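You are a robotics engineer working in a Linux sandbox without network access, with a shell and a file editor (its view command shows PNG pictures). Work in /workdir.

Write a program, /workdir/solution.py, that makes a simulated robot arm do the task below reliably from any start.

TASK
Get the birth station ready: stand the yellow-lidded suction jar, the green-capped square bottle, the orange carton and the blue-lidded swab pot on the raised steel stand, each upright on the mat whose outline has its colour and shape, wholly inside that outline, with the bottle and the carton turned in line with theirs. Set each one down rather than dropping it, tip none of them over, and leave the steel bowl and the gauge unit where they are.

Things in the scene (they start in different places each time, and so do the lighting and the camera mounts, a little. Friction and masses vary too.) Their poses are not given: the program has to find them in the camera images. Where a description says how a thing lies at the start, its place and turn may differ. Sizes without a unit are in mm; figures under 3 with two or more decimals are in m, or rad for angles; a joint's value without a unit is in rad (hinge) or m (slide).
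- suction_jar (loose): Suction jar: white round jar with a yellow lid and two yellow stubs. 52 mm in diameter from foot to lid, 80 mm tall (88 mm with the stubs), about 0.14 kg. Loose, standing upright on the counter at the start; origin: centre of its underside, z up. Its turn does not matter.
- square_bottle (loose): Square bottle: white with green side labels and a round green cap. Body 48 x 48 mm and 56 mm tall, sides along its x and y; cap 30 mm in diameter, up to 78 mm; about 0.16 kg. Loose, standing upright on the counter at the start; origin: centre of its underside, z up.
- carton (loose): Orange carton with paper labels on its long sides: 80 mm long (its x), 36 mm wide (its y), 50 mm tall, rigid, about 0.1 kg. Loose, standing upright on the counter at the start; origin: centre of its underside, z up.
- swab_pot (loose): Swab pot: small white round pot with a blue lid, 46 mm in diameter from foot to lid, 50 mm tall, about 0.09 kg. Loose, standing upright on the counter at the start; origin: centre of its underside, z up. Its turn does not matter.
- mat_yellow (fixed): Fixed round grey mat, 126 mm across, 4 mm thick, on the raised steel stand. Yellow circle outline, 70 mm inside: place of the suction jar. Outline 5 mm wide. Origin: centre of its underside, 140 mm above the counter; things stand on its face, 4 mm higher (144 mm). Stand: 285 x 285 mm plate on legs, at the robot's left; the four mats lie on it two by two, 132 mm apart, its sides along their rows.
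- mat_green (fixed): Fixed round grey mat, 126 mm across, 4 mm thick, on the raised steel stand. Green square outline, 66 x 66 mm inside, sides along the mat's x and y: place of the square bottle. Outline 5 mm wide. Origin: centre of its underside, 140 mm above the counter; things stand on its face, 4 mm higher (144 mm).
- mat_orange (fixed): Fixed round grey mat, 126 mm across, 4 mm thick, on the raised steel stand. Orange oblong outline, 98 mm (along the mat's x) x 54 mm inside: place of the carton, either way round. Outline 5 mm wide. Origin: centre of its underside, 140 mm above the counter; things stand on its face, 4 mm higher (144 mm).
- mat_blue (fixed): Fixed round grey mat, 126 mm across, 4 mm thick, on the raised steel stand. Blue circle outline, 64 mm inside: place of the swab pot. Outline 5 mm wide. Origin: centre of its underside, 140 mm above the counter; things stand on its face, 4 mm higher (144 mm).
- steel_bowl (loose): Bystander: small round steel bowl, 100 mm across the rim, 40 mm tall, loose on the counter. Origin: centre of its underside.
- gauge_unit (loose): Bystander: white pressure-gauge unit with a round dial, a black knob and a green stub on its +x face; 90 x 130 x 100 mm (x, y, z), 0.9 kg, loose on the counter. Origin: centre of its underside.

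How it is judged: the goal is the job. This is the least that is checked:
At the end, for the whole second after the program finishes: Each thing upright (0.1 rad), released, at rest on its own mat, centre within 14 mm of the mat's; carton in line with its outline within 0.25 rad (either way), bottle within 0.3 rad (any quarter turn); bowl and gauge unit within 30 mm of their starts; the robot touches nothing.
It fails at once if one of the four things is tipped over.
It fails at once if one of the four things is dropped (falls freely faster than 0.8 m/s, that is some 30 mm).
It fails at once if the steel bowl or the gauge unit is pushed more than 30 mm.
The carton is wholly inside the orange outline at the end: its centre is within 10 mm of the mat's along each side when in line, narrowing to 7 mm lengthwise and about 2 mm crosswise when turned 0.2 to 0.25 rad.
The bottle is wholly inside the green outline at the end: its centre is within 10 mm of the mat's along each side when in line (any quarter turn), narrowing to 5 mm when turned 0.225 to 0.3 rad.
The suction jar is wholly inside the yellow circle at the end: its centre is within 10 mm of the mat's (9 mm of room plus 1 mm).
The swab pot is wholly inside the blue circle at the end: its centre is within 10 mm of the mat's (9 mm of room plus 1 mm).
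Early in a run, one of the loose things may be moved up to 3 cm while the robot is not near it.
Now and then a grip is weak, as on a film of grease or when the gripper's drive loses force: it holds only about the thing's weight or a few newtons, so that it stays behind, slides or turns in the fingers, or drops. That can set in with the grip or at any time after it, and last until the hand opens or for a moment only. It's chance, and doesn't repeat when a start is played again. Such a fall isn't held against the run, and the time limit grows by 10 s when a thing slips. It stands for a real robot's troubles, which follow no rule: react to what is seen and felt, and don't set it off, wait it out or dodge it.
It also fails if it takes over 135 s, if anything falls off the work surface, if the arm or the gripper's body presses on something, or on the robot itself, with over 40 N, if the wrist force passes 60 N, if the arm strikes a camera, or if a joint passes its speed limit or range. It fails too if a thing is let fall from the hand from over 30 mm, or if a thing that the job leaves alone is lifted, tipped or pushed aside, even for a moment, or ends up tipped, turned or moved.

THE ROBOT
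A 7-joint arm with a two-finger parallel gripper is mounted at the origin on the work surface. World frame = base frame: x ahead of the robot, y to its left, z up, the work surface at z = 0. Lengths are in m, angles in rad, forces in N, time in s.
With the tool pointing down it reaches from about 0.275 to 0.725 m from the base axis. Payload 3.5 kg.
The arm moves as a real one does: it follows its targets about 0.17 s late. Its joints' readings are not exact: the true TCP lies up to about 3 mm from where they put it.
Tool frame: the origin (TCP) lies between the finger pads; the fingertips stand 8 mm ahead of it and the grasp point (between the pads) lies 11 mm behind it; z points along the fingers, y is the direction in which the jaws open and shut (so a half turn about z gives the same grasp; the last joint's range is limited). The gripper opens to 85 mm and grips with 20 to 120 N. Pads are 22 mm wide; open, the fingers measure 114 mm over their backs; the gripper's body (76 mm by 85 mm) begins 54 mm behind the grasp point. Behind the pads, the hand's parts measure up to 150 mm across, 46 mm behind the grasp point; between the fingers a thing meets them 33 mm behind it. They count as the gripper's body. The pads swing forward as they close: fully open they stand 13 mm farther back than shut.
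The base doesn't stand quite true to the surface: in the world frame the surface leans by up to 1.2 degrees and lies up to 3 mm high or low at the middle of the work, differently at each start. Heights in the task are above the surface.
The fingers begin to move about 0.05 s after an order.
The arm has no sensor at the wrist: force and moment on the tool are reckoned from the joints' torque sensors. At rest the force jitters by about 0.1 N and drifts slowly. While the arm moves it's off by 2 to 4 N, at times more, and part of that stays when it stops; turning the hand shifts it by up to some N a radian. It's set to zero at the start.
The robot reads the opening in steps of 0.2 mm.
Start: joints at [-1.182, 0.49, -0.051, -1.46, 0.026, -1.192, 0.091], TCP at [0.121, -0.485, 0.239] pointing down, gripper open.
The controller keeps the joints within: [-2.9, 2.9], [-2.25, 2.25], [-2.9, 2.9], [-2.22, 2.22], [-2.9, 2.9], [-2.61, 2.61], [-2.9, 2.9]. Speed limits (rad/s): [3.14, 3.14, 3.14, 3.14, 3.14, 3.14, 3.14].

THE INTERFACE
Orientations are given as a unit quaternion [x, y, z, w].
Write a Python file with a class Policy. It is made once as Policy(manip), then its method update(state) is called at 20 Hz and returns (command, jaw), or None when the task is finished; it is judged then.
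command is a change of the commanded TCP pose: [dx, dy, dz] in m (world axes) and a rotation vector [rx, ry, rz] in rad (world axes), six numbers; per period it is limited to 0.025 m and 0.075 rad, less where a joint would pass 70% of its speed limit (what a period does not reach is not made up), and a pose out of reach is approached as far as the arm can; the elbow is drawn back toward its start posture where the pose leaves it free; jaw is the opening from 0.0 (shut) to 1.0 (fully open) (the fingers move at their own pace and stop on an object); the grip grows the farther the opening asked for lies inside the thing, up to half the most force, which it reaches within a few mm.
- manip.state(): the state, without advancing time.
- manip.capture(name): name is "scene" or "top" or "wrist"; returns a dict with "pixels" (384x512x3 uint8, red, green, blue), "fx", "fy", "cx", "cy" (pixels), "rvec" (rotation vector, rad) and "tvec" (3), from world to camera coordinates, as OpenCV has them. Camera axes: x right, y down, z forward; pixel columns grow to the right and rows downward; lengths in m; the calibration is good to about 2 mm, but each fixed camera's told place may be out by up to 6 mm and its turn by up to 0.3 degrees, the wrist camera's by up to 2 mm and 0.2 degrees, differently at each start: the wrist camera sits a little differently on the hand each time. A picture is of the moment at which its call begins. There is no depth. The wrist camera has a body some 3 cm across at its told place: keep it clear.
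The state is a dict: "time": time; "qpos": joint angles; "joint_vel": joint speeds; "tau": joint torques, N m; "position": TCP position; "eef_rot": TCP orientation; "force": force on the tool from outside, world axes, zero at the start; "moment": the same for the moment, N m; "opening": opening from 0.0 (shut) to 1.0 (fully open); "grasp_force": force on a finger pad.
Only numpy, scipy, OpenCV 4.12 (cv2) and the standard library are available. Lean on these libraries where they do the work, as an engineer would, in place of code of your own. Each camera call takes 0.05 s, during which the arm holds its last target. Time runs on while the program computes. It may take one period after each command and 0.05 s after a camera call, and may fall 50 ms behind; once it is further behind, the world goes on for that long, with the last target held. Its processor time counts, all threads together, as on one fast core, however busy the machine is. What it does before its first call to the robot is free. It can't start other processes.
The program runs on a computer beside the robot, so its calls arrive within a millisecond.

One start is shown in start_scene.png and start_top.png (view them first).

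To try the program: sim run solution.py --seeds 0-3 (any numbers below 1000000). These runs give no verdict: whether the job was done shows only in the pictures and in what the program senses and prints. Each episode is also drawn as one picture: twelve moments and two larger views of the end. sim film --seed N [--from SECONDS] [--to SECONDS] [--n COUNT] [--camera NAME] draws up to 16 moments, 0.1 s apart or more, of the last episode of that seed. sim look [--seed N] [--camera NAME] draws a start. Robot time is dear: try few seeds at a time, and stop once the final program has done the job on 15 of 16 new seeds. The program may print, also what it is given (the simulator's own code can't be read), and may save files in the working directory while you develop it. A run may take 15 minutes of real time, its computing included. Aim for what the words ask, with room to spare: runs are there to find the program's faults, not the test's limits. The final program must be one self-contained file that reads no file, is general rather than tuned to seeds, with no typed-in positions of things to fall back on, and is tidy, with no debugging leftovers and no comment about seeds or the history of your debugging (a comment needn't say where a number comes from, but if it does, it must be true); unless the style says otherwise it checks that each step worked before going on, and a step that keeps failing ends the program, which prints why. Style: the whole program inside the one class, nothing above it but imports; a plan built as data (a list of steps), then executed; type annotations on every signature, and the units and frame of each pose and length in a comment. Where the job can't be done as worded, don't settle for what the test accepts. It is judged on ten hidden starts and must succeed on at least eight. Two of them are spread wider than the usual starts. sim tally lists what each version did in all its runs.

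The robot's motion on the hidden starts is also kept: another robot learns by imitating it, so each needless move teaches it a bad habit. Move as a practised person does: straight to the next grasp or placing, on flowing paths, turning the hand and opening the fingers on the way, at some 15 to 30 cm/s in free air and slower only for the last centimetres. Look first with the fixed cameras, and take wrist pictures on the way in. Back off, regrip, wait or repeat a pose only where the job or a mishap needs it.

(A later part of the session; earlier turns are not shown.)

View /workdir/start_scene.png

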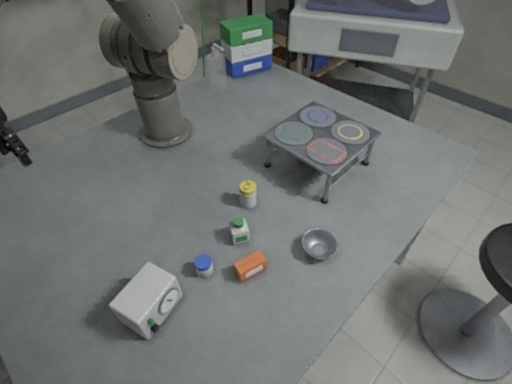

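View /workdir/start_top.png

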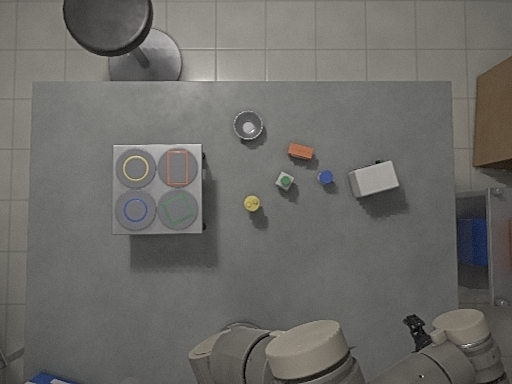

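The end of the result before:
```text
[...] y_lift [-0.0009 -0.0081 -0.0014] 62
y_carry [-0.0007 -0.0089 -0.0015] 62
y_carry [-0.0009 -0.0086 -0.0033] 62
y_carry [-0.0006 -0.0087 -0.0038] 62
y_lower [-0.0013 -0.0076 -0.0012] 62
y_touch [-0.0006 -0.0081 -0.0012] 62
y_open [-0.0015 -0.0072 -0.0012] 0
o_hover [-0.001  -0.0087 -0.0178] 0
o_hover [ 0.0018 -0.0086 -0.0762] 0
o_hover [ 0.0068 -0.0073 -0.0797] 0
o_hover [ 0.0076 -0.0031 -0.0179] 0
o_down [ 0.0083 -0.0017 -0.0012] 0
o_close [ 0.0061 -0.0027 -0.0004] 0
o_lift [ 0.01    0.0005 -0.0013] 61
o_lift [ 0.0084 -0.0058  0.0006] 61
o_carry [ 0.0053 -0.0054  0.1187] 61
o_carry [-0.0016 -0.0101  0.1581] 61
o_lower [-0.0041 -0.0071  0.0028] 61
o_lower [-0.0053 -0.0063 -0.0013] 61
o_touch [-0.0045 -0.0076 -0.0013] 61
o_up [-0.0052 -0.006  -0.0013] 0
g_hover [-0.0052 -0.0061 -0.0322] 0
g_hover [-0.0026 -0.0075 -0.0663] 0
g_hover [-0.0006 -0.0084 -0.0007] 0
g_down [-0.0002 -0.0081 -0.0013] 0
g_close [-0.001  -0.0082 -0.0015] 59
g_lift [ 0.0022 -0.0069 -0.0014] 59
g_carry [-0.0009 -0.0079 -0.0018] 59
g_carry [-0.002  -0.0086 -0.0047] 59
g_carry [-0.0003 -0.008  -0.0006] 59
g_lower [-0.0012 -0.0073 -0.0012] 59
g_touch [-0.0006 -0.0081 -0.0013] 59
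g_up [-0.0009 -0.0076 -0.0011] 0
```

```bash
cd /workdir; cat > kin.py <<'E'
import pickle,numpy as np
from scipy.optimize import least_squares
from scipy.spatial.transform import Rotation as Ro
log=pickle.load(open('data/p2.pkl','rb'))
np.set_printoptions(precision=4,suppress=True,linewidth=200)
Q=np.array([l[1]['qpos'] for l in log]);P=np.array([l[1]['position'] for l in log])
s=(1,1,1,-1,1,-1,1)
r=Ro.identity(len(Q)); A=[np.tile(np.eye(3),(len(Q),1,1))]
for i,a in enumerate('zyzyzyz'):
    r=r*Ro.from_euler(a,s[i]*Q[:,i]); A.append(r.as_matrix())
A=np.concatenate(A,2).reshape(-1,24); x=np.linalg.lstsq(A,P.ravel(),rcond=1e-9)[0]; print(x.reshape(8,3),np.abs(A@x-P.ravel()).max())
# lag model
T=np.array([l[1]['time'] for l in log]); C=np.array([l[2] for l in log])
m=np.array([l[0][2:] in('hover','down','lift','carry','up','lower') for l in log]); m[:20]=False
tt=np.arange(0,T[-1]+.2,.005)
from scipy.signal import lfilter
def model(p):
    u=C[np.clip(np.searchsorted(T,tt+1e-6)-1,0,None)]; y=u-u[0]
    for tau in p[1:]:
        a=np.exp(-.005/abs(tau)); y=lfilter([1-a],[1,-a],y,axis=0)
    y=np.stack([np.interp(T-p[0],tt,y[:,k]) for k in range(3)],1)+u[0]
    e=(P-y)[m]; return (e-np.median(e,0)).ravel()
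for p0 in ([.05,.1],[.03,.05,.09]):
  r=least_squares(model,p0); print(r.x,np.abs(r.fun).max(),r.fun.std())
E
python3 kin.py
```

```text
[[-0.     -0.      0.1724]
 [-0.      0.0597  0.1724]
 [ 0.      0.0597  0.2083]
 [-0.     -0.0497  0.2083]
 [ 0.     -0.0497  0.1656]
 [ 0.     -0.038   0.1656]
 [-0.     -0.038   0.1765]
 [ 0.      0.      0.1765]] 2.6645352591003757e-15
[0.1126 0.095 ] 0.004354525948820381 0.0007219356367907125
[0.0753 0.0672 0.0677] 0.004121384347865305 0.0007000502011791312
```

```bash
cd /workdir; cat > z2.py <<'E'
import pickle,glob,cv2,numpy as np
D=[pickle.load(open(f,'rb')) for f in sorted(glob.glob('data/start_*.pkl'))]
P=[pickle.load(open(f,'rb')) for f in sorted(glob.glob('data/p2/*.pkl'))]
a=np.hstack([cv2.resize(D[i]['scene']['pixels'][90:240,220:400,::-1],(682,568),interpolation=cv2.INTER_CUBIC) for i in (3,4,7)])
L=[i for i,p in enumerate(P) if p[0]=='b_hover' and p[1]=='wrist']
b=np.hstack([P[i][3]['pixels'][...,::-1] for i in (L[7],L[10],L[-1],26)])[:,:2046]
cv2.imwrite('z.png',np.vstack([a,b]))
E
python3 z2.py; sim film --seed 0 --from 45 --to 65 --n 4 --camera scene
```

View /workdir/z.png

```text
picture: /workdir/pics/part_0_0.png
```

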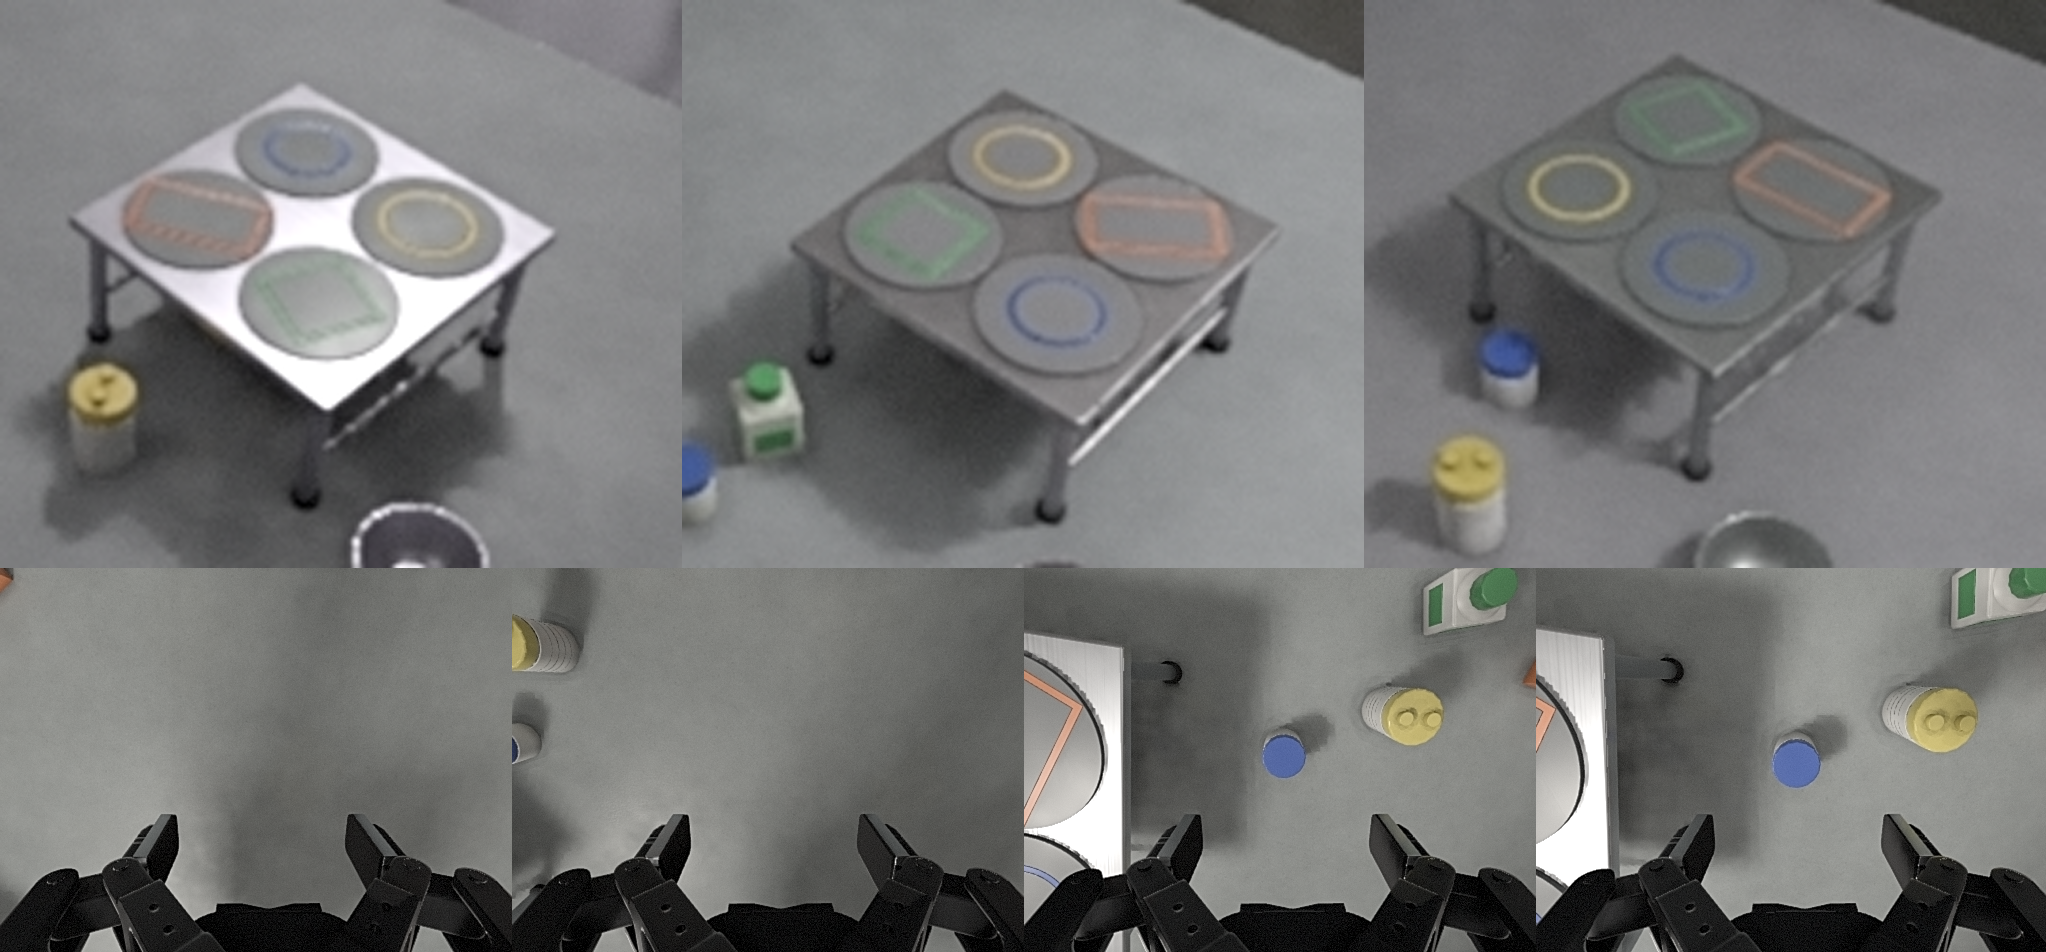

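```bash
cd /workdir; cat > proto.py <<'E'
import pickle,glob,cv2,numpy as np,time
from scipy.optimize import least_squares
from scipy.spatial.transform import Rotation as Ro
np.set_printoptions(precision=1,suppress=True,linewidth=200)
P=[pickle.load(open(f,'rb')) for f in sorted(glob.glob('data/p2/*.pkl'))]
H={'o':(0,32),'y':(36,72),'g':(90,170),'b':(200,255)}
def hsv(px):
    q=px[::8,::8].reshape(-1,3).astype(np.float32); q=q[q.mean(1)>60]
    g=np.median(q/q.mean(1,keepdims=True),0).astype(np.float32)
    h=cv2.cvtColor(cv2.GaussianBlur(px.astype(np.float32),(0,0),0.7)/g,cv2.COLOR_RGB2HSV)
    return h[...,0],h[...,1],h[...,2]
rows=[]
for ids in ((28,87,100,157),(172,184,194,226),(239,251,260,119),(43,48,34,200)):
  r=[]
  for i in ids:
    h,s,v=hsv(P[i][3]['pixels']); c=s*v
    o=np.zeros(h.shape+(3,),np.uint8); o[v<40]=60
    for (lo,hi),col in zip(H.values(),[(0,100,255),(0,255,255),(0,255,0),(255,50,0)]):
        m=(h>lo)&(h<hi)
        o[m&(c>9)&(s>.10)]=np.array(col)//2
        o[m&(c>12)&(s>.22)]=col
    r.append(o)
  rows.append(np.hstack(r))
cv2.imwrite('z.png',np.vstack(rows))
for i,row in ((28,210),(87,220),(100,270),(239,275),(172,260)):
    px=P[i][3]['pixels']; h,s,v=hsv(px); print(i); sl=slice(222,244) if i in(28,87,239) else slice(203,225) if i==100 else slice(212,234)
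    print(v[row,sl].round().astype(int)); print((s*v)[row,sl].round().astype(int))
E
python3 proto.py
```

View /workdir/z.png

```text
28
[123 126 127 126 125 127 130 138 153 172 183 174 171 175 177 177 178 177 178 177 178 177]
[ 0  0  0  0  1  3  7 16 29 44 58 69 76 80 82 83 84 84 84 84 85 85]
87
[133 133 138 161 187 189 180 173 167 163 158 157 165 185 186 182 181 180 179 179 180 180]
[ 5 11 22 35 48 58 65 69 70 70 69 69 69 69 70 71 72 73 73 73 73 73]
100
[11 10 28 53 70 77 81 77 74 72 74 75 78 79 78 80 81 80 76 76 77 82]
[ 5  6 14 23 29 33 35 37 38 39 39 40 40 40 41 41 41 41 41 41 42 43]
239
[52 50 48 47 47 59 89 96 86 87 94 92 87 86 81 77 71 70 71 74 75 74]
[ 3  3  3  3  4  6  8 12 18 23 26 28 28 28 28 28 28 29 29 29 29 29]
172
[ 90  90  89  88  85  85  84  78  63  84 124 143 149 150 149 148 148 147 148 150 153 155]
[ 3  3  3  2  1  1  5 13 26 41 55 66 72 75 76 76 76 77 77 77 78 79]
```

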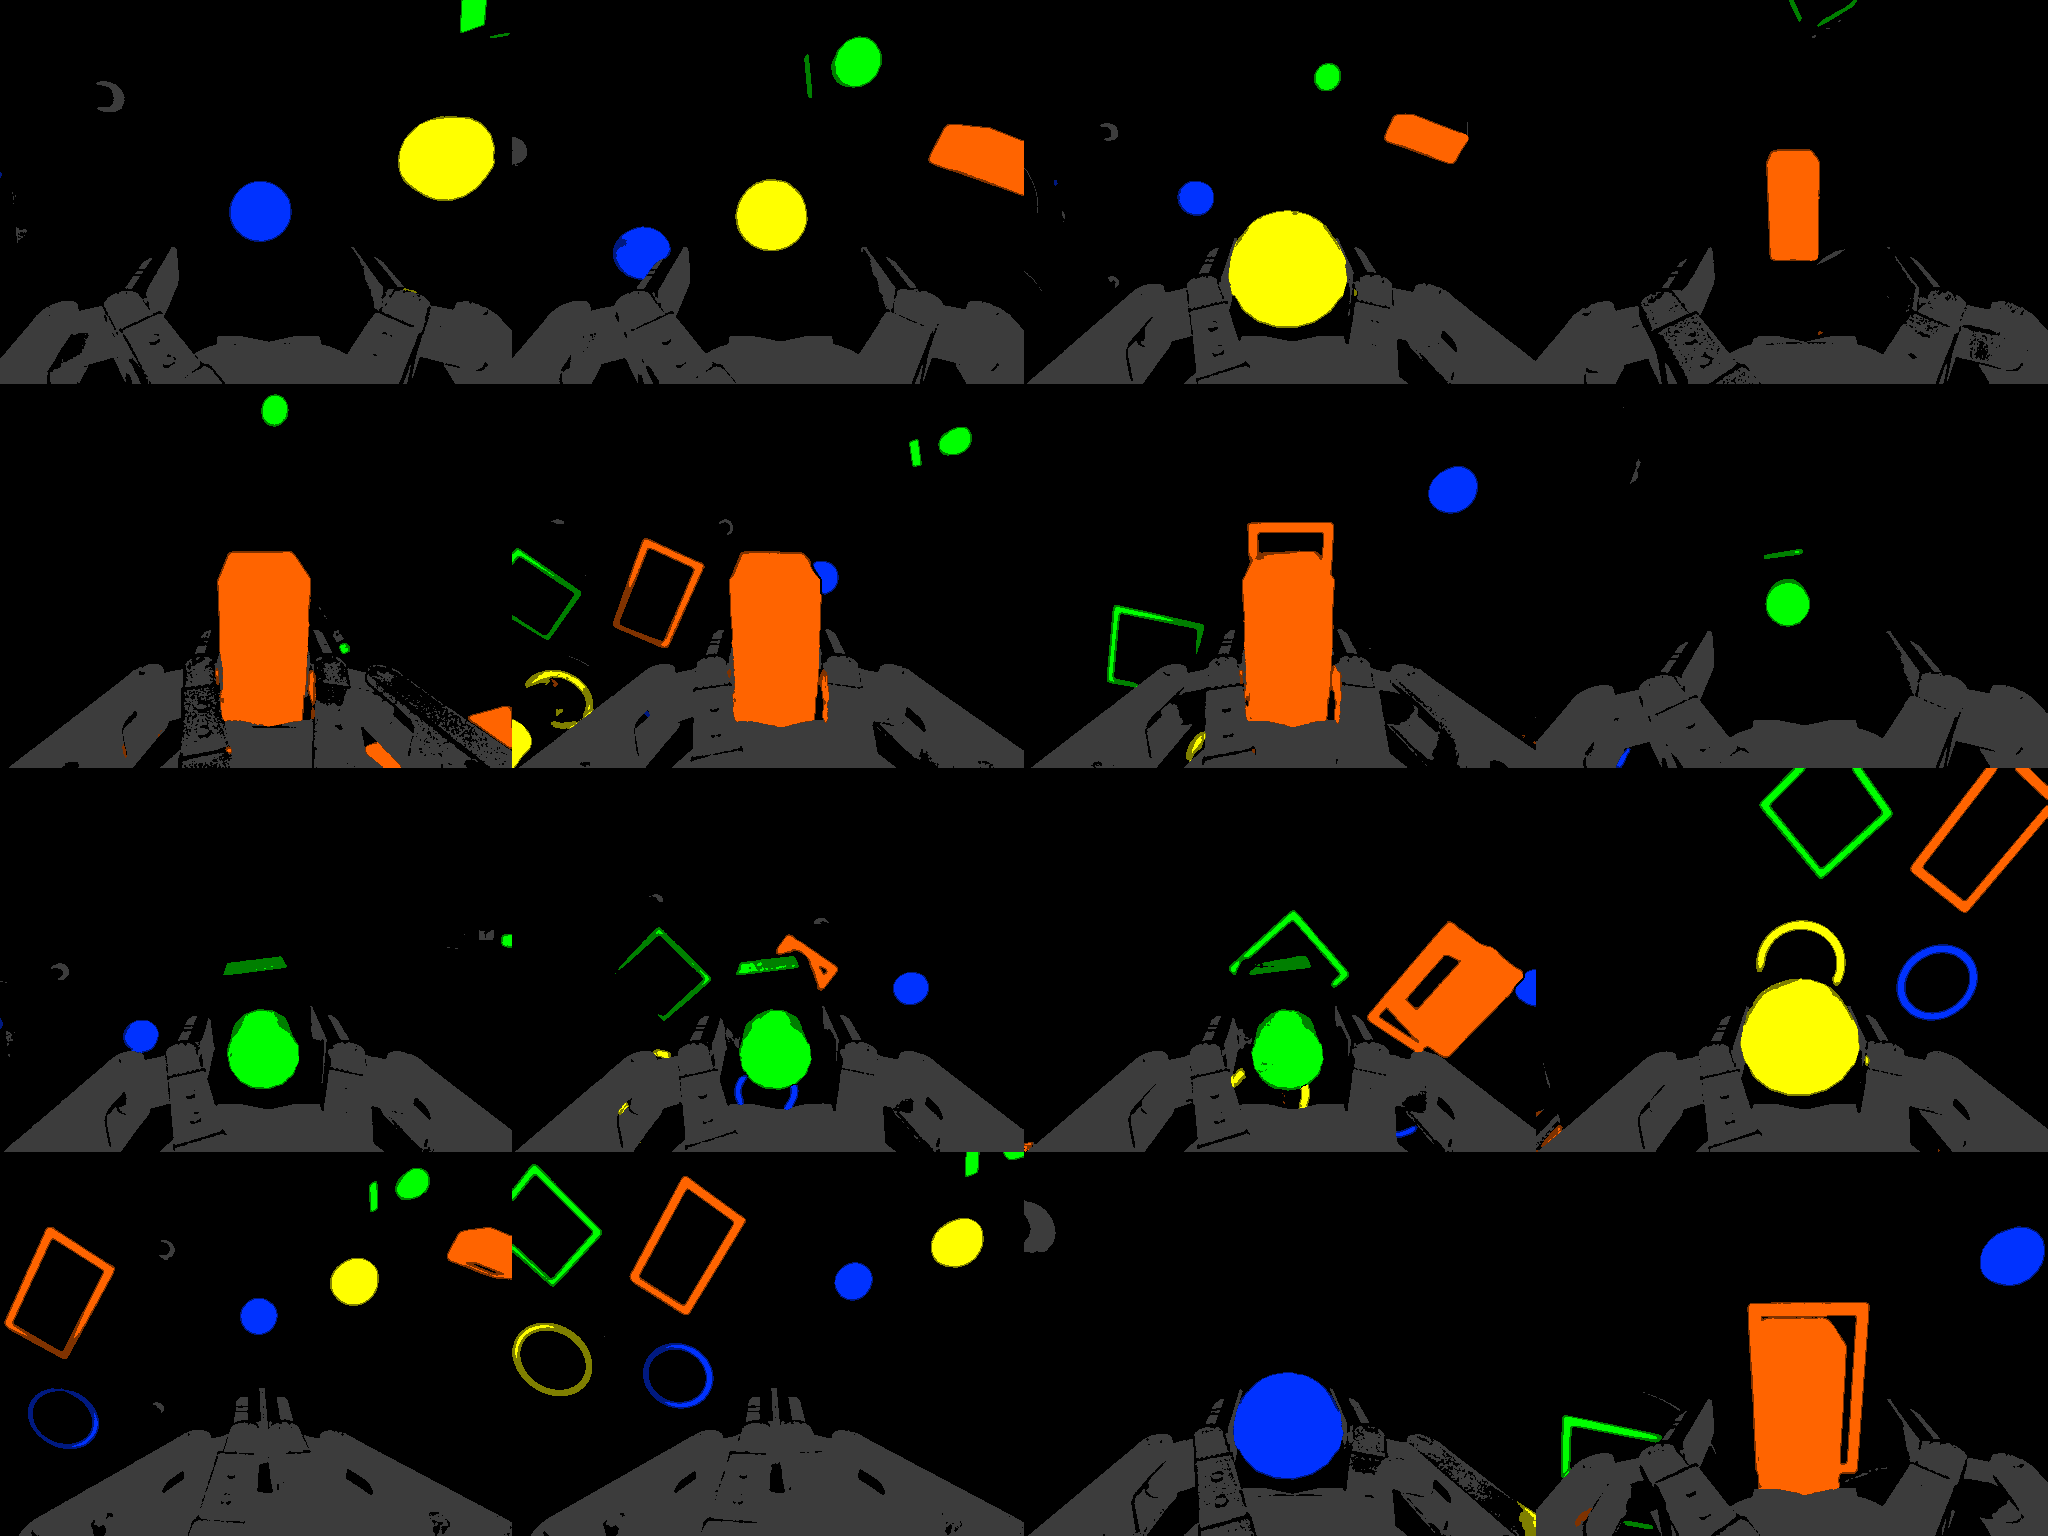

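```bash
cd /workdir; cat > solution.py <<'E'
from __future__ import annotations

from dataclasses import dataclass, field
from itertools import product
from typing import Any, Callable, Generator, Iterable, NamedTuple

import cv2
import numpy as np
from scipy.interpolate import BSpline
from scipy.optimize import least_squares
from scipy.spatial.transform import Rotation


class Policy:
    """Stands the jar, the bottle, the carton and the pot on their mats.

    Lengths are in m, angles in rad, forces in N, times in s. A "pose" is a 4x4 matrix from a
    body's frame to the world frame unless its comment says otherwise. A "hand" is a pose of the
    TCP in the world frame written as (x, y, z, yaw, pitch, roll); it points straight down when
    pitch and roll are zero.
    """

    # ------------------------------------------------------------------ data types

    class Failed(Exception):
        """A step did not work; the message says why."""

    class Prism(NamedTuple):
        """A box or a cylinder along the z axis of its body's frame (m)."""
        half_x: float
        half_y: float
        bottom: float
        top: float
        round: bool = False

        def rim(self, count: int) -> tuple[np.ndarray, np.ndarray]:
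            """Points round the cross-section (m, body frame) and the angles of their normals."""
            if self.round:
                angle = np.arange(count) * 2 * np.pi / count
                return self.half_x * np.c_[np.cos(angle), np.sin(angle)], angle
            side, part = np.divmod(np.arange(count) * 4 / count, 1)
            unit = (1 + 1j * (2 * part - 1)) * 1j ** side
            return np.c_[unit.real * self.half_x, unit.imag * self.half_y], side * np.pi / 2

        def corners(self) -> np.ndarray:
            """Points whose convex hull is the prism (m, body frame)."""
            rim = self.rim(24 if self.round else 4)[0]
            return np.vstack([np.c_[rim, np.full(len(rim), z)] for z in (self.bottom, self.top)])

        def rim_distance(self, x: np.ndarray, y: np.ndarray) -> np.ndarray:
            """Signed distance (m) of points in the body frame from the cross-section's edge."""
            if self.round:
                return np.sqrt(x * x + y * y) - self.half_x
            return self._combine(np.abs(x) - self.half_x, np.abs(y) - self.half_y)

        def distance(self, x: np.ndarray, y: np.ndarray, z: np.ndarray) -> np.ndarray:
            """Signed distance (m) of points in the body frame from the surface."""
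            return self._combine(self.rim_distance(x, y), np.maximum(self.bottom - z, z - self.top))

        @staticmethod
        def _combine(a: np.ndarray, b: np.ndarray) -> np.ndarray:
            return np.where((a > 0) & (b > 0), np.sqrt(a * a + b * b), np.maximum(a, b))

        @property
        def symmetry(self) -> float:
            """The least turn about z (rad) that leaves it looking the same; 0 for any turn."""
            return 0.0 if self.round else np.pi / 2 if self.half_x == self.half_y else np.pi

    @dataclass(eq=False)
    class Thing:
        name: str
        hues: tuple[float, float]       # degrees: the colour of its mark and of its outline
        body: Policy.Prism              # the part that is gripped
        mark: Policy.Prism              # the coloured part
        outline: Policy.Prism           # centre line of its outline, in the mat's frame
        height: float                   # m, over all
        pose: np.ndarray = field(default_factory=lambda: np.eye(4))   # centre of its underside
        mat: np.ndarray = field(default_factory=lambda: np.eye(4))    # centre of the mat's face
        from_top: np.ndarray | None = None   # m, world frame: where the top camera last put it
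        offset: np.ndarray | None = None     # m, world axes: wrist camera's fix less from_top
        sightings: list = field(default_factory=list)   # (view, edge pixels) of its mark
        mat_rays: list = field(default_factory=list)    # (view, pixels) of its outline

    class View:
        """One picture, its calibration and its colours."""

        def __init__(self, shot: dict[str, Any]) -> None:
            self.lens = np.array([[shot["fx"], 0, shot["cx"]], [0, shot["fy"], shot["cy"]], [0, 0, 1]])
            turn = cv2.Rodrigues(np.asarray(shot["rvec"], float))[0]
            self.matrix = self.lens @ np.c_[turn, shot["tvec"]]     # world frame (m) to pixels
            self.pose = np.eye(4)
            self.pose[:3] = np.c_[turn.T, -turn.T @ shot["tvec"]]
            pixels = cv2.GaussianBlur(shot["pixels"].astype(np.float32), (0, 0), 0.7)
            lit = pixels[::8, ::8].reshape(-1, 3) + 1
            lit = lit[lit.mean(1) >= np.median(lit.mean(1))]
            white = np.median(lit / lit.mean(1, keepdims=True), axis=0)
            balanced = cv2.transform(pixels, np.diag(1 / white))
            self.hue, saturation, self.value = cv2.split(cv2.cvtColor(balanced, cv2.COLOR_RGB2HSV))
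            self.chroma = saturation * self.value

        def colour(self, hues: tuple[float, float]) -> np.ndarray:
            """How strongly each pixel shows a colour (grey levels)."""
            return self.chroma * ((self.hue > hues[0]) & (self.hue < hues[1]))

        def mask(self, hues: tuple[float, float]) -> np.ndarray:
            """The pixels of a colour, cut where the colour has faded to half."""
            colour = self.colour(hues)
            half = 0.5 * cv2.dilate(colour, np.ones((7, 7), np.uint8))
            return (colour > np.maximum(half, 4 + 0.04 * self.value)).astype(np.uint8)

        def shade(self) -> np.ndarray:
            """Brightness on a scale on which a like contrast is a like step, in light or shadow."""
            return 60 * cv2.log(self.value + 10)

        def project(self, points: np.ndarray, pose: np.ndarray) -> np.ndarray:
            """Pixels of points (m) given in the frame of a pose."""
            matrix = self.matrix @ pose
            image = points @ matrix[:, :3].T + matrix[:, 3]
            return image[:, :2] / np.maximum(image[:, 2:], 1e-3)

        def cast(self, pixels: np.ndarray, height: float) -> np.ndarray:
            """Where the rays of pixels meet a level plane (m, world frame)."""
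            rays = np.c_[pixels, np.ones(len(pixels))] @ np.linalg.inv(self.matrix[:, :3]).T
            eye = self.pose[:3, 3]
            return eye + rays * (height - eye[2]) / rays[:, 2:]

    # ------------------------------------------------------------------ geometry

    @staticmethod
    def _pose(position: Iterable[float], yaw: float = 0.0) -> np.ndarray:
        """The upright pose at a position (m, world frame)."""
        pose = np.eye(4)
        pose[:2, :2] = [[np.cos(yaw), -np.sin(yaw)], [np.sin(yaw), np.cos(yaw)]]
        pose[:3, 3] = position
        return pose

    @staticmethod
    def _yaw(pose: np.ndarray) -> float:
        return float(np.arctan2(pose[1, 0], pose[0, 0]))

    @staticmethod
    def _wrap(angle: Any, period: float = 2 * np.pi) -> Any:
        return (angle + period / 2) % period - period / 2

    # ------------------------------------------------------------------ seeing

    def _scan(self, view: View, image: np.ndarray, shape: Prism, centre: np.ndarray,
              span: Iterable[float], cell: float, yaws: Iterable[float],
              allowed: Callable[[np.ndarray, np.ndarray], np.ndarray] | None = None,
              ) -> tuple[np.ndarray, float]:
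        """The upright pose at which the top rim of a shape lies best along the edges of an image.

        The origin is tried on a grid of the given cell within span (x, y) of centre (all m, world
        frame). Also returns the match, from 0 (no edges) to about 1 (sharp edges all round).
        """
        border = int(np.hypot(shape.half_x, 0 if shape.round else shape.half_y) / cell) + 3
        steps = np.round(np.asarray(span) / cell).astype(int)
        corner = centre[:2] - (steps + border) * cell
        plane = [[cell, 0, corner[0]], [0, cell, corner[1]], [0, 0, centre[2] + shape.top], [0, 0, 1]]
        flat = cv2.warpPerspective(image, view.matrix @ plane, tuple(2 * (steps + border) + 1),
                                   flags=cv2.INTER_LINEAR | cv2.WARP_INVERSE_MAP,
                                   borderMode=cv2.BORDER_REPLICATE)
        pixel = np.linalg.norm(view.pose[:3, 3] - centre) / view.lens[0, 0]     # m
        gx, gy = (cv2.Sobel(flat, -1, *order, scale=pixel / cell / 8) for order in ((1, 0), (0, 1)))
        edges = np.dstack([gx * gx - gy * gy, 2 * gx * gy]) / (gx * gx + gy * gy + 4)[..., None]
        x, y = np.meshgrid(*(c + cell * np.arange(-n, n + 1) for c, n in zip(centre, steps)))
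        barred = 0.0 if allowed is None else 2.0 * ~allowed(x, y)
        rim, normal = shape.rim(128)
        best, match = self._pose(centre), -np.inf
        for yaw in yaws:
            column, row = np.round(rim @ self._pose(centre, yaw)[:2, :2].T / cell).astype(int).T + border
            stencil = np.zeros((2 * border + 1, 2 * border + 1, 2), np.float32)
            np.add.at(stencil, (row, column), np.c_[np.cos(2 * (normal + yaw)), np.sin(2 * (normal + yaw))])
            stencil = cv2.GaussianBlur(stencil / len(rim), (0, 0), max(0.6, 0.6 * pixel / cell))
            score = cv2.matchTemplate(edges.astype(np.float32), stencil, cv2.TM_CCORR) - barred
            at = np.unravel_index(np.argmax(score), score.shape)
            if score[at] > match:
                best, match = self._pose((x[at], y[at], centre[2]), yaw), float(score[at])
        return best, match

    def _search(self, view: View, image: np.ndarray, shape: Prism, centre: np.ndarray,
                span: Iterable[float],
                allowed: Callable[[np.ndarray, np.ndarray], np.ndarray] | None = None,
                ) -> tuple[np.ndarray, float]:
        """A coarse scan over every turn, then a fine one round the best (m, world frame)."""
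        coarse = np.arange(0, max(shape.symmetry, 0.01), np.pi / 16)
        pose, _ = self._scan(view, image, shape, centre, span, 0.004, coarse, allowed)
        fine = self._yaw(pose) + (np.zeros(1) if shape.round else np.linspace(-0.15, 0.15, 11))
        return self._scan(view, image, shape, pose[:3, 3], (0.006, 0.006), 0.001, fine)

    def _mark_edge(self, view: View, thing: Thing, pose: np.ndarray, slack: float) -> np.ndarray | None:
        """Free edge pixels of the blob that is most like the thing's mark within slack (m) of pose."""
        expected = cv2.convexHull(view.project(thing.mark.corners(), pose).astype(np.float32))
        middle = expected.mean((0, 1))
        rows, columns = view.value.shape
        if not (0 < middle[0] < columns and 0 < middle[1] < rows):
            return None
        centre = pose @ (0, 0, thing.mark.top, 1)
        scale = view.lens[0, 0] / np.linalg.norm(centre - view.pose[:, 3])      # pixels per m
        width = 2 * int(0.004 * scale) + 3
        solid = cv2.morphologyEx(view.mask(thing.hues), cv2.MORPH_OPEN,
                                 cv2.getStructuringElement(cv2.MORPH_ELLIPSE, (width, width)))
        best, least = None, np.inf
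        for contour in cv2.findContours(solid, cv2.RETR_EXTERNAL, cv2.CHAIN_APPROX_NONE)[0]:
            share = cv2.contourArea(contour) / cv2.contourArea(expected)
            away = np.linalg.norm(contour.mean((0, 1)) - middle) / (scale * slack)
            if 0.35 < share < 2 and away < 1 and away + 2 * abs(np.log(share)) < least:
                best, least = contour[:, 0], away + 2 * abs(np.log(share))
        if best is None:
            return None
        fingers = (view.value < self.DARK) & (view.chroma < 10)
        hidden = cv2.dilate(fingers.astype(np.uint8), np.ones((9, 9), np.uint8),
                            borderType=cv2.BORDER_CONSTANT, borderValue=1)
        free = best[hidden[best[:, 1], best[:, 0]] == 0]
        if len(free) < 0.3 * len(best):
            return None
        return free[np.linspace(0, len(free) - 1, 60).astype(int)].astype(float)

    def _fit_mark(self, thing: Thing, sightings: list[tuple[View, np.ndarray]], pose: np.ndarray,
                  axes: np.ndarray, play: Iterable[float]) -> tuple[np.ndarray, float]:
        """Moves a pose until the mark's silhouette lies on the edge pixels seen.

        play is how far the pose may be off: three shifts (m) along the columns of axes (world
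        frame), then three turns (rad) about them. Also returns the share of the last picture's
        edge pixels that the silhouette explains.
        """
        play = np.asarray(play)
        corners = thing.mark.corners()
        pivot = (pose @ np.r_[corners.mean(0), 1])[:3]

        def moved(values: np.ndarray) -> np.ndarray:
            change = np.zeros(6)
            change[play > 0] = values * play[play > 0]
            motion = np.eye(4)
            motion[:3, :3] = cv2.Rodrigues(axes @ change[3:])[0]
            motion[:3, 3] = pivot + axes @ change[:3] - motion[:3, :3] @ pivot
            return motion @ pose

        def misses(view: Policy.View, pixels: np.ndarray, trial: np.ndarray) -> np.ndarray:
            points = view.project(corners, trial)
            hull = points[cv2.convexHull(points.astype(np.float32), returnPoints=False)[:, 0]]
            normals = (np.roll(hull, -1, 0) - hull)[:, ::-1] * (1, -1)
            normals /= np.linalg.norm(normals, axis=1, keepdims=True) + 1e-9
            return (pixels @ normals.T - (hull * normals).sum(1)).max(1) + self.EDGE_INSET

        def residuals(values: np.ndarray, soft: float) -> np.ndarray:
            trial = moved(values)
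            errors = np.concatenate([misses(view, pixels, trial) for view, pixels in sightings])
            return np.r_[0.5 * soft * np.arcsinh(errors / soft), values]

        values = np.zeros(np.count_nonzero(play))
        for soft in (10.0, 0.7):
            values = least_squares(residuals, values, args=(soft,), method="lm", ftol=1e-3, max_nfev=60).x
        return moved(values), float(np.mean(np.abs(misses(*sightings[-1], moved(values))) < 1.5))

    def _outline_pixels(self, view: View, thing: Thing, slack: float) -> np.ndarray:
        """Pixels of a mat's outline within slack (m) of where it is expected, the thing left out."""
        mask = view.mask(thing.hues)
        for part in (thing.body, thing.mark):
            hull = cv2.convexHull(view.project(part.corners(), thing.pose).clip(-5e3, 5e3).astype(np.int32))
            cv2.fillConvexPoly(mask, hull, 0)
            cv2.polylines(mask, [hull], True, 0, 17)
        pixels = np.argwhere(mask)[:, ::-1].astype(float)
        local = (view.cast(pixels, thing.mat[2, 3]) - thing.mat[:3, 3]) @ thing.mat[:3, :3]
        return pixels[np.abs(thing.outline.rim_distance(local[:, 0], local[:, 1])) < slack]

    def _fit_outline(self, thing: Thing) -> np.ndarray:
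        """The mat's pose that puts its outline on the pixels seen."""
        play = np.array([0.01, 0.01, 0.01, 0.1])        # m (world axes) and rad
        start = np.r_[thing.mat[:3, 3], self._yaw(thing.mat)]
        eyes = np.vstack([np.tile(view.pose[:3, 3], (len(pixels), 1)) for view, pixels in thing.mat_rays])
        slopes = np.vstack([view.cast(pixels, view.pose[2, 3] - 1) for view, pixels in thing.mat_rays]) - eyes

        def residuals(values: np.ndarray) -> np.ndarray:
            x, y, z, yaw = start + values * play
            drop = eyes[:, 2:] - z
            local = (eyes + slopes * drop - (x, y, z)) @ self._pose((x, y, z), yaw)[:3, :3]
            miss = thing.outline.rim_distance(local[:, 0], local[:, 1]) / drop[:, 0]
            return np.r_[np.arcsinh(miss / 0.015), values]

        found = start + least_squares(residuals, np.zeros(4), method="lm", ftol=1e-4).x * play
        return self._pose(found[:3], found[3])

    DARK = 42           # grey level below which a colourless pixel is taken for the black hand
    EDGE_INSET = 0.5    # pixels by which a blob's outermost pixel centres lie inside its edge
    MAT_HEIGHT = 0.144
    GAUGE = Prism(0.045, 0.065, 0.0, 0.1)
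    BOWL = Prism(0.05, 0.05, 0.0, 0.04, True)

    def __init__(self, manip: Any) -> None:
        Prism = self.Prism
        self.things = [
            self.Thing("suction jar", (36, 72), Prism(0.026, 0.026, 0, 0.08, True),
                       Prism(0.026, 0.026, 0.068, 0.08, True), Prism(0.0375, 0.0375, 0, 0, True), 0.088),
            self.Thing("square bottle", (90, 175), Prism(0.024, 0.024, 0, 0.056),
                       Prism(0.015, 0.015, 0.062, 0.078, True), Prism(0.0355, 0.0355, 0, 0), 0.078),
            self.Thing("carton", (0, 32), Prism(0.04, 0.018, 0, 0.05),
                       Prism(0.04, 0.018, 0, 0.05), Prism(0.0515, 0.0295, 0, 0), 0.05),
            self.Thing("swab pot", (200, 255), Prism(0.023, 0.023, 0, 0.05, True),
                       Prism(0.023, 0.023, 0.04, 0.05, True), Prism(0.0345, 0.0345, 0, 0, True), 0.05),
        ]
E
cat > t1.py <<'E'
import pickle,glob,cv2,numpy as np,time
cv2.setNumThreads(1)
from solution import Policy
np.set_printoptions(precision=1,suppress=True,linewidth=200)
D=[pickle.load(open(f,'rb')) for f in sorted(glob.glob('data/start_*.pkl'))]
shots=[d['top'] for d in D]
for s in (139,151,212,146,106,131,195,129,203,164,183,122):
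    m=dict(shots[0]); m['rvec']=np.mean([x['rvec'] for x in shots[:12]],0); m['tvec']=np.mean([x['tvec'] for x in shots[:12]],0); m['pixels']=cv2.imread(f'looks/top_{s}.png')[...,::-1].copy(); shots.append(m)
out=[]
for sh in shots:
    p=Policy(None); t0=time.time(); v=p.View(sh); c=np.array([.5,0,0]); span=(.3,.68)
    im=cv2.resize(sh['pixels'][...,::-1],None,fx=2,fy=2,interpolation=cv2.INTER_CUBIC); sc=[]
    def draw(shape,pose):
        r=shape.rim(32)[0]; cv2.polylines(im,[((v.project(np.c_[r,np.full(32,shape.top)],pose)*2+.5)*16).astype(np.int32)],True,(0,0,255),1,cv2.LINE_AA,4)
    for t in p.things:
        t.mat,s=p._search(v,v.colour(t.hues),t.outline,c+(0,0,.144),span); draw(t.outline,t.mat); sc.append(s)
    mid=np.mean([t.mat[:3,3] for t in p.things],0); rad=[np.linalg.norm(t.mat[:3,3]-mid)*1000 for t in p.things]
    ok=lambda x,y:(np.hypot(x-mid[0],y-mid[1])>.14)&(np.hypot(x,y)<.85)
    for t in p.things:
        t.pose,s=p._search(v,v.colour(t.hues)/4,t.mark,c,span,ok); draw(t.mark,t.pose); sc.append(s)
    b=p.things[1]; po,s=p._scan(v,v.shade(),b.body,b.pose[:3,3],(.002,.002),.001,np.arange(0,1.57,.04)); draw(b.body,po); sc.append(s)
    ok=lambda x,y:(np.hypot(x-mid[0],y-mid[1])>.17)&(np.hypot(x,y)<.85)
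    for shp in (p.GAUGE,p.BOWL):
        po,s=p._search(v,v.shade(),shp,c,span,ok); draw(shp,po); sc.append(s)
    print(np.round(np.array(sc)*100),np.array(rad),round(time.time()-t0,2),round(max(np.hypot(*t.mat[:2,3]) for t in p.things),3))
    out.append(im[200:560,190:870])
for k in range(2): cv2.imwrite(f'z{k}.png',np.vstack([np.hstack(out[12*k+i:12*k+i+3]) for i in (0,3,6,9)]))
E
OMP_NUM_THREADS=1 python3 t1.py
```

View /workdir/z1.png

```text
[83. 62. 73. 77. 81. 46. 64. 75. 71. 77. 55.] [97.2 91.8 95.7 98.3] 2.28 0.651
[80. 65. 73. 81. 81. 40. 63. 84. 72. 79. 52.] [89.6 99.2 98.2 84.5] 2.04 0.637
[74. 64. 71. 76. 78. 38. 61. 76. 70. 73. 49.] [98.  91.  96.1 95.5] 1.79 0.638
[82. 62. 72. 77. 79. 47. 59. 73. 75. 78. 61.] [ 99.5 101.5 100.4  93.1] 1.84 0.692
[77. 62. 71. 69. 78. 44. 65. 65. 74. 75. 54.] [90.2 96.3 98.6 98.6] 1.98 0.717
[79. 58. 73. 75. 79. 45. 63. 66. 74. 78. 49.] [95.9 94.7 90.  91.7] 2.07 0.695
[79. 60. 70. 69. 72. 34. 50. 56. 72. 81. 63.] [86.4 83.1 89.  87.6] 2.24 0.654
[81. 62. 72. 76. 79. 53. 65. 68. 69. 80. 61.] [ 88.4  85.   94.4 100.5] 1.97 0.679
[75. 53. 69. 67. 77. 39. 58. 57. 62. 85. 59.] [ 89.7 100.4 103.2  98.7] 1.97 0.644
[76. 64. 71. 70. 76. 56. 57. 71. 72. 79. 50.] [88.  96.7 89.3 86.6] 2.11 0.667
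[78. 56. 65. 81. 78. 47. 66. 86. 66. 79. 56.] [85.6 84.1 88.7 97.2] 2.13 0.61
[80. 53. 72. 73. 74. 32. 62. 70. 74. 79. 59.] [88.8 97.6 99.8 87.4] 2.33 0.677
[74. 58. 71. 73. 41. 46. 62. 74. 72. 76. 65.] [93.2 93.5 90.1 89.5] 2.38 0.63
[73. 55. 65. 66. 72. 39. 60. 32. 71. 74. 53.] [ 93.   98.8  95.5 103.6] 2.48 0.677
[78. 56. 71. 72. 75. 34. 63. 28. 59. 80. 62.] [100.6  92.   99.9  97.6] 2.46 0.716
[75. 49. 72. 68. 73. 40. 62. 62. 74. 76. 60.] [ 99.5 103.5 103.2 100.6] 2.11 0.66
[79. 53. 69. 71. 75. 35. 62. 67. 72. 78. 53.] [94.6 89.1 90.2 91.7] 2.12 0.691
[71. 47. 69. 62. 79. 32. 61. 67. 64. 82. 40.] [99.1 96.3 94.6 94.9] 2.07 0.72
[81. 55. 73. 71. 76. 40. 50. 70. 76. 80. 60.] [95.9 93.9 97.4 99.1] 2.17 0.596
[77. 53. 69. 72. 74. 36. 61. 64. 64. 83. 48.] [ 88.1  99.8 101.7  94.7] 2.13 0.564
[75. 52. 71. 71. 80. 50. 65. 77. 72. 37. 30.] [102.6  97.6  90.1  93.5] 2.41 0.705
[80. 59. 72. 77. 84. 37. 62. 75. 66. 83. 57.] [87.7 95.7 85.  89.1] 2.12 0.652
[82. 52. 71. 74. 73. 30. 60. 65. 72. 74. 58.] [99.9 91.8 94.1 89. ] 2.07 0.657
[75. 48. 71. 74. 72. 31. 59. 72. 65. 79. 46.] [93.9 94.2 95.7 97.4] 2.11 0.688
```

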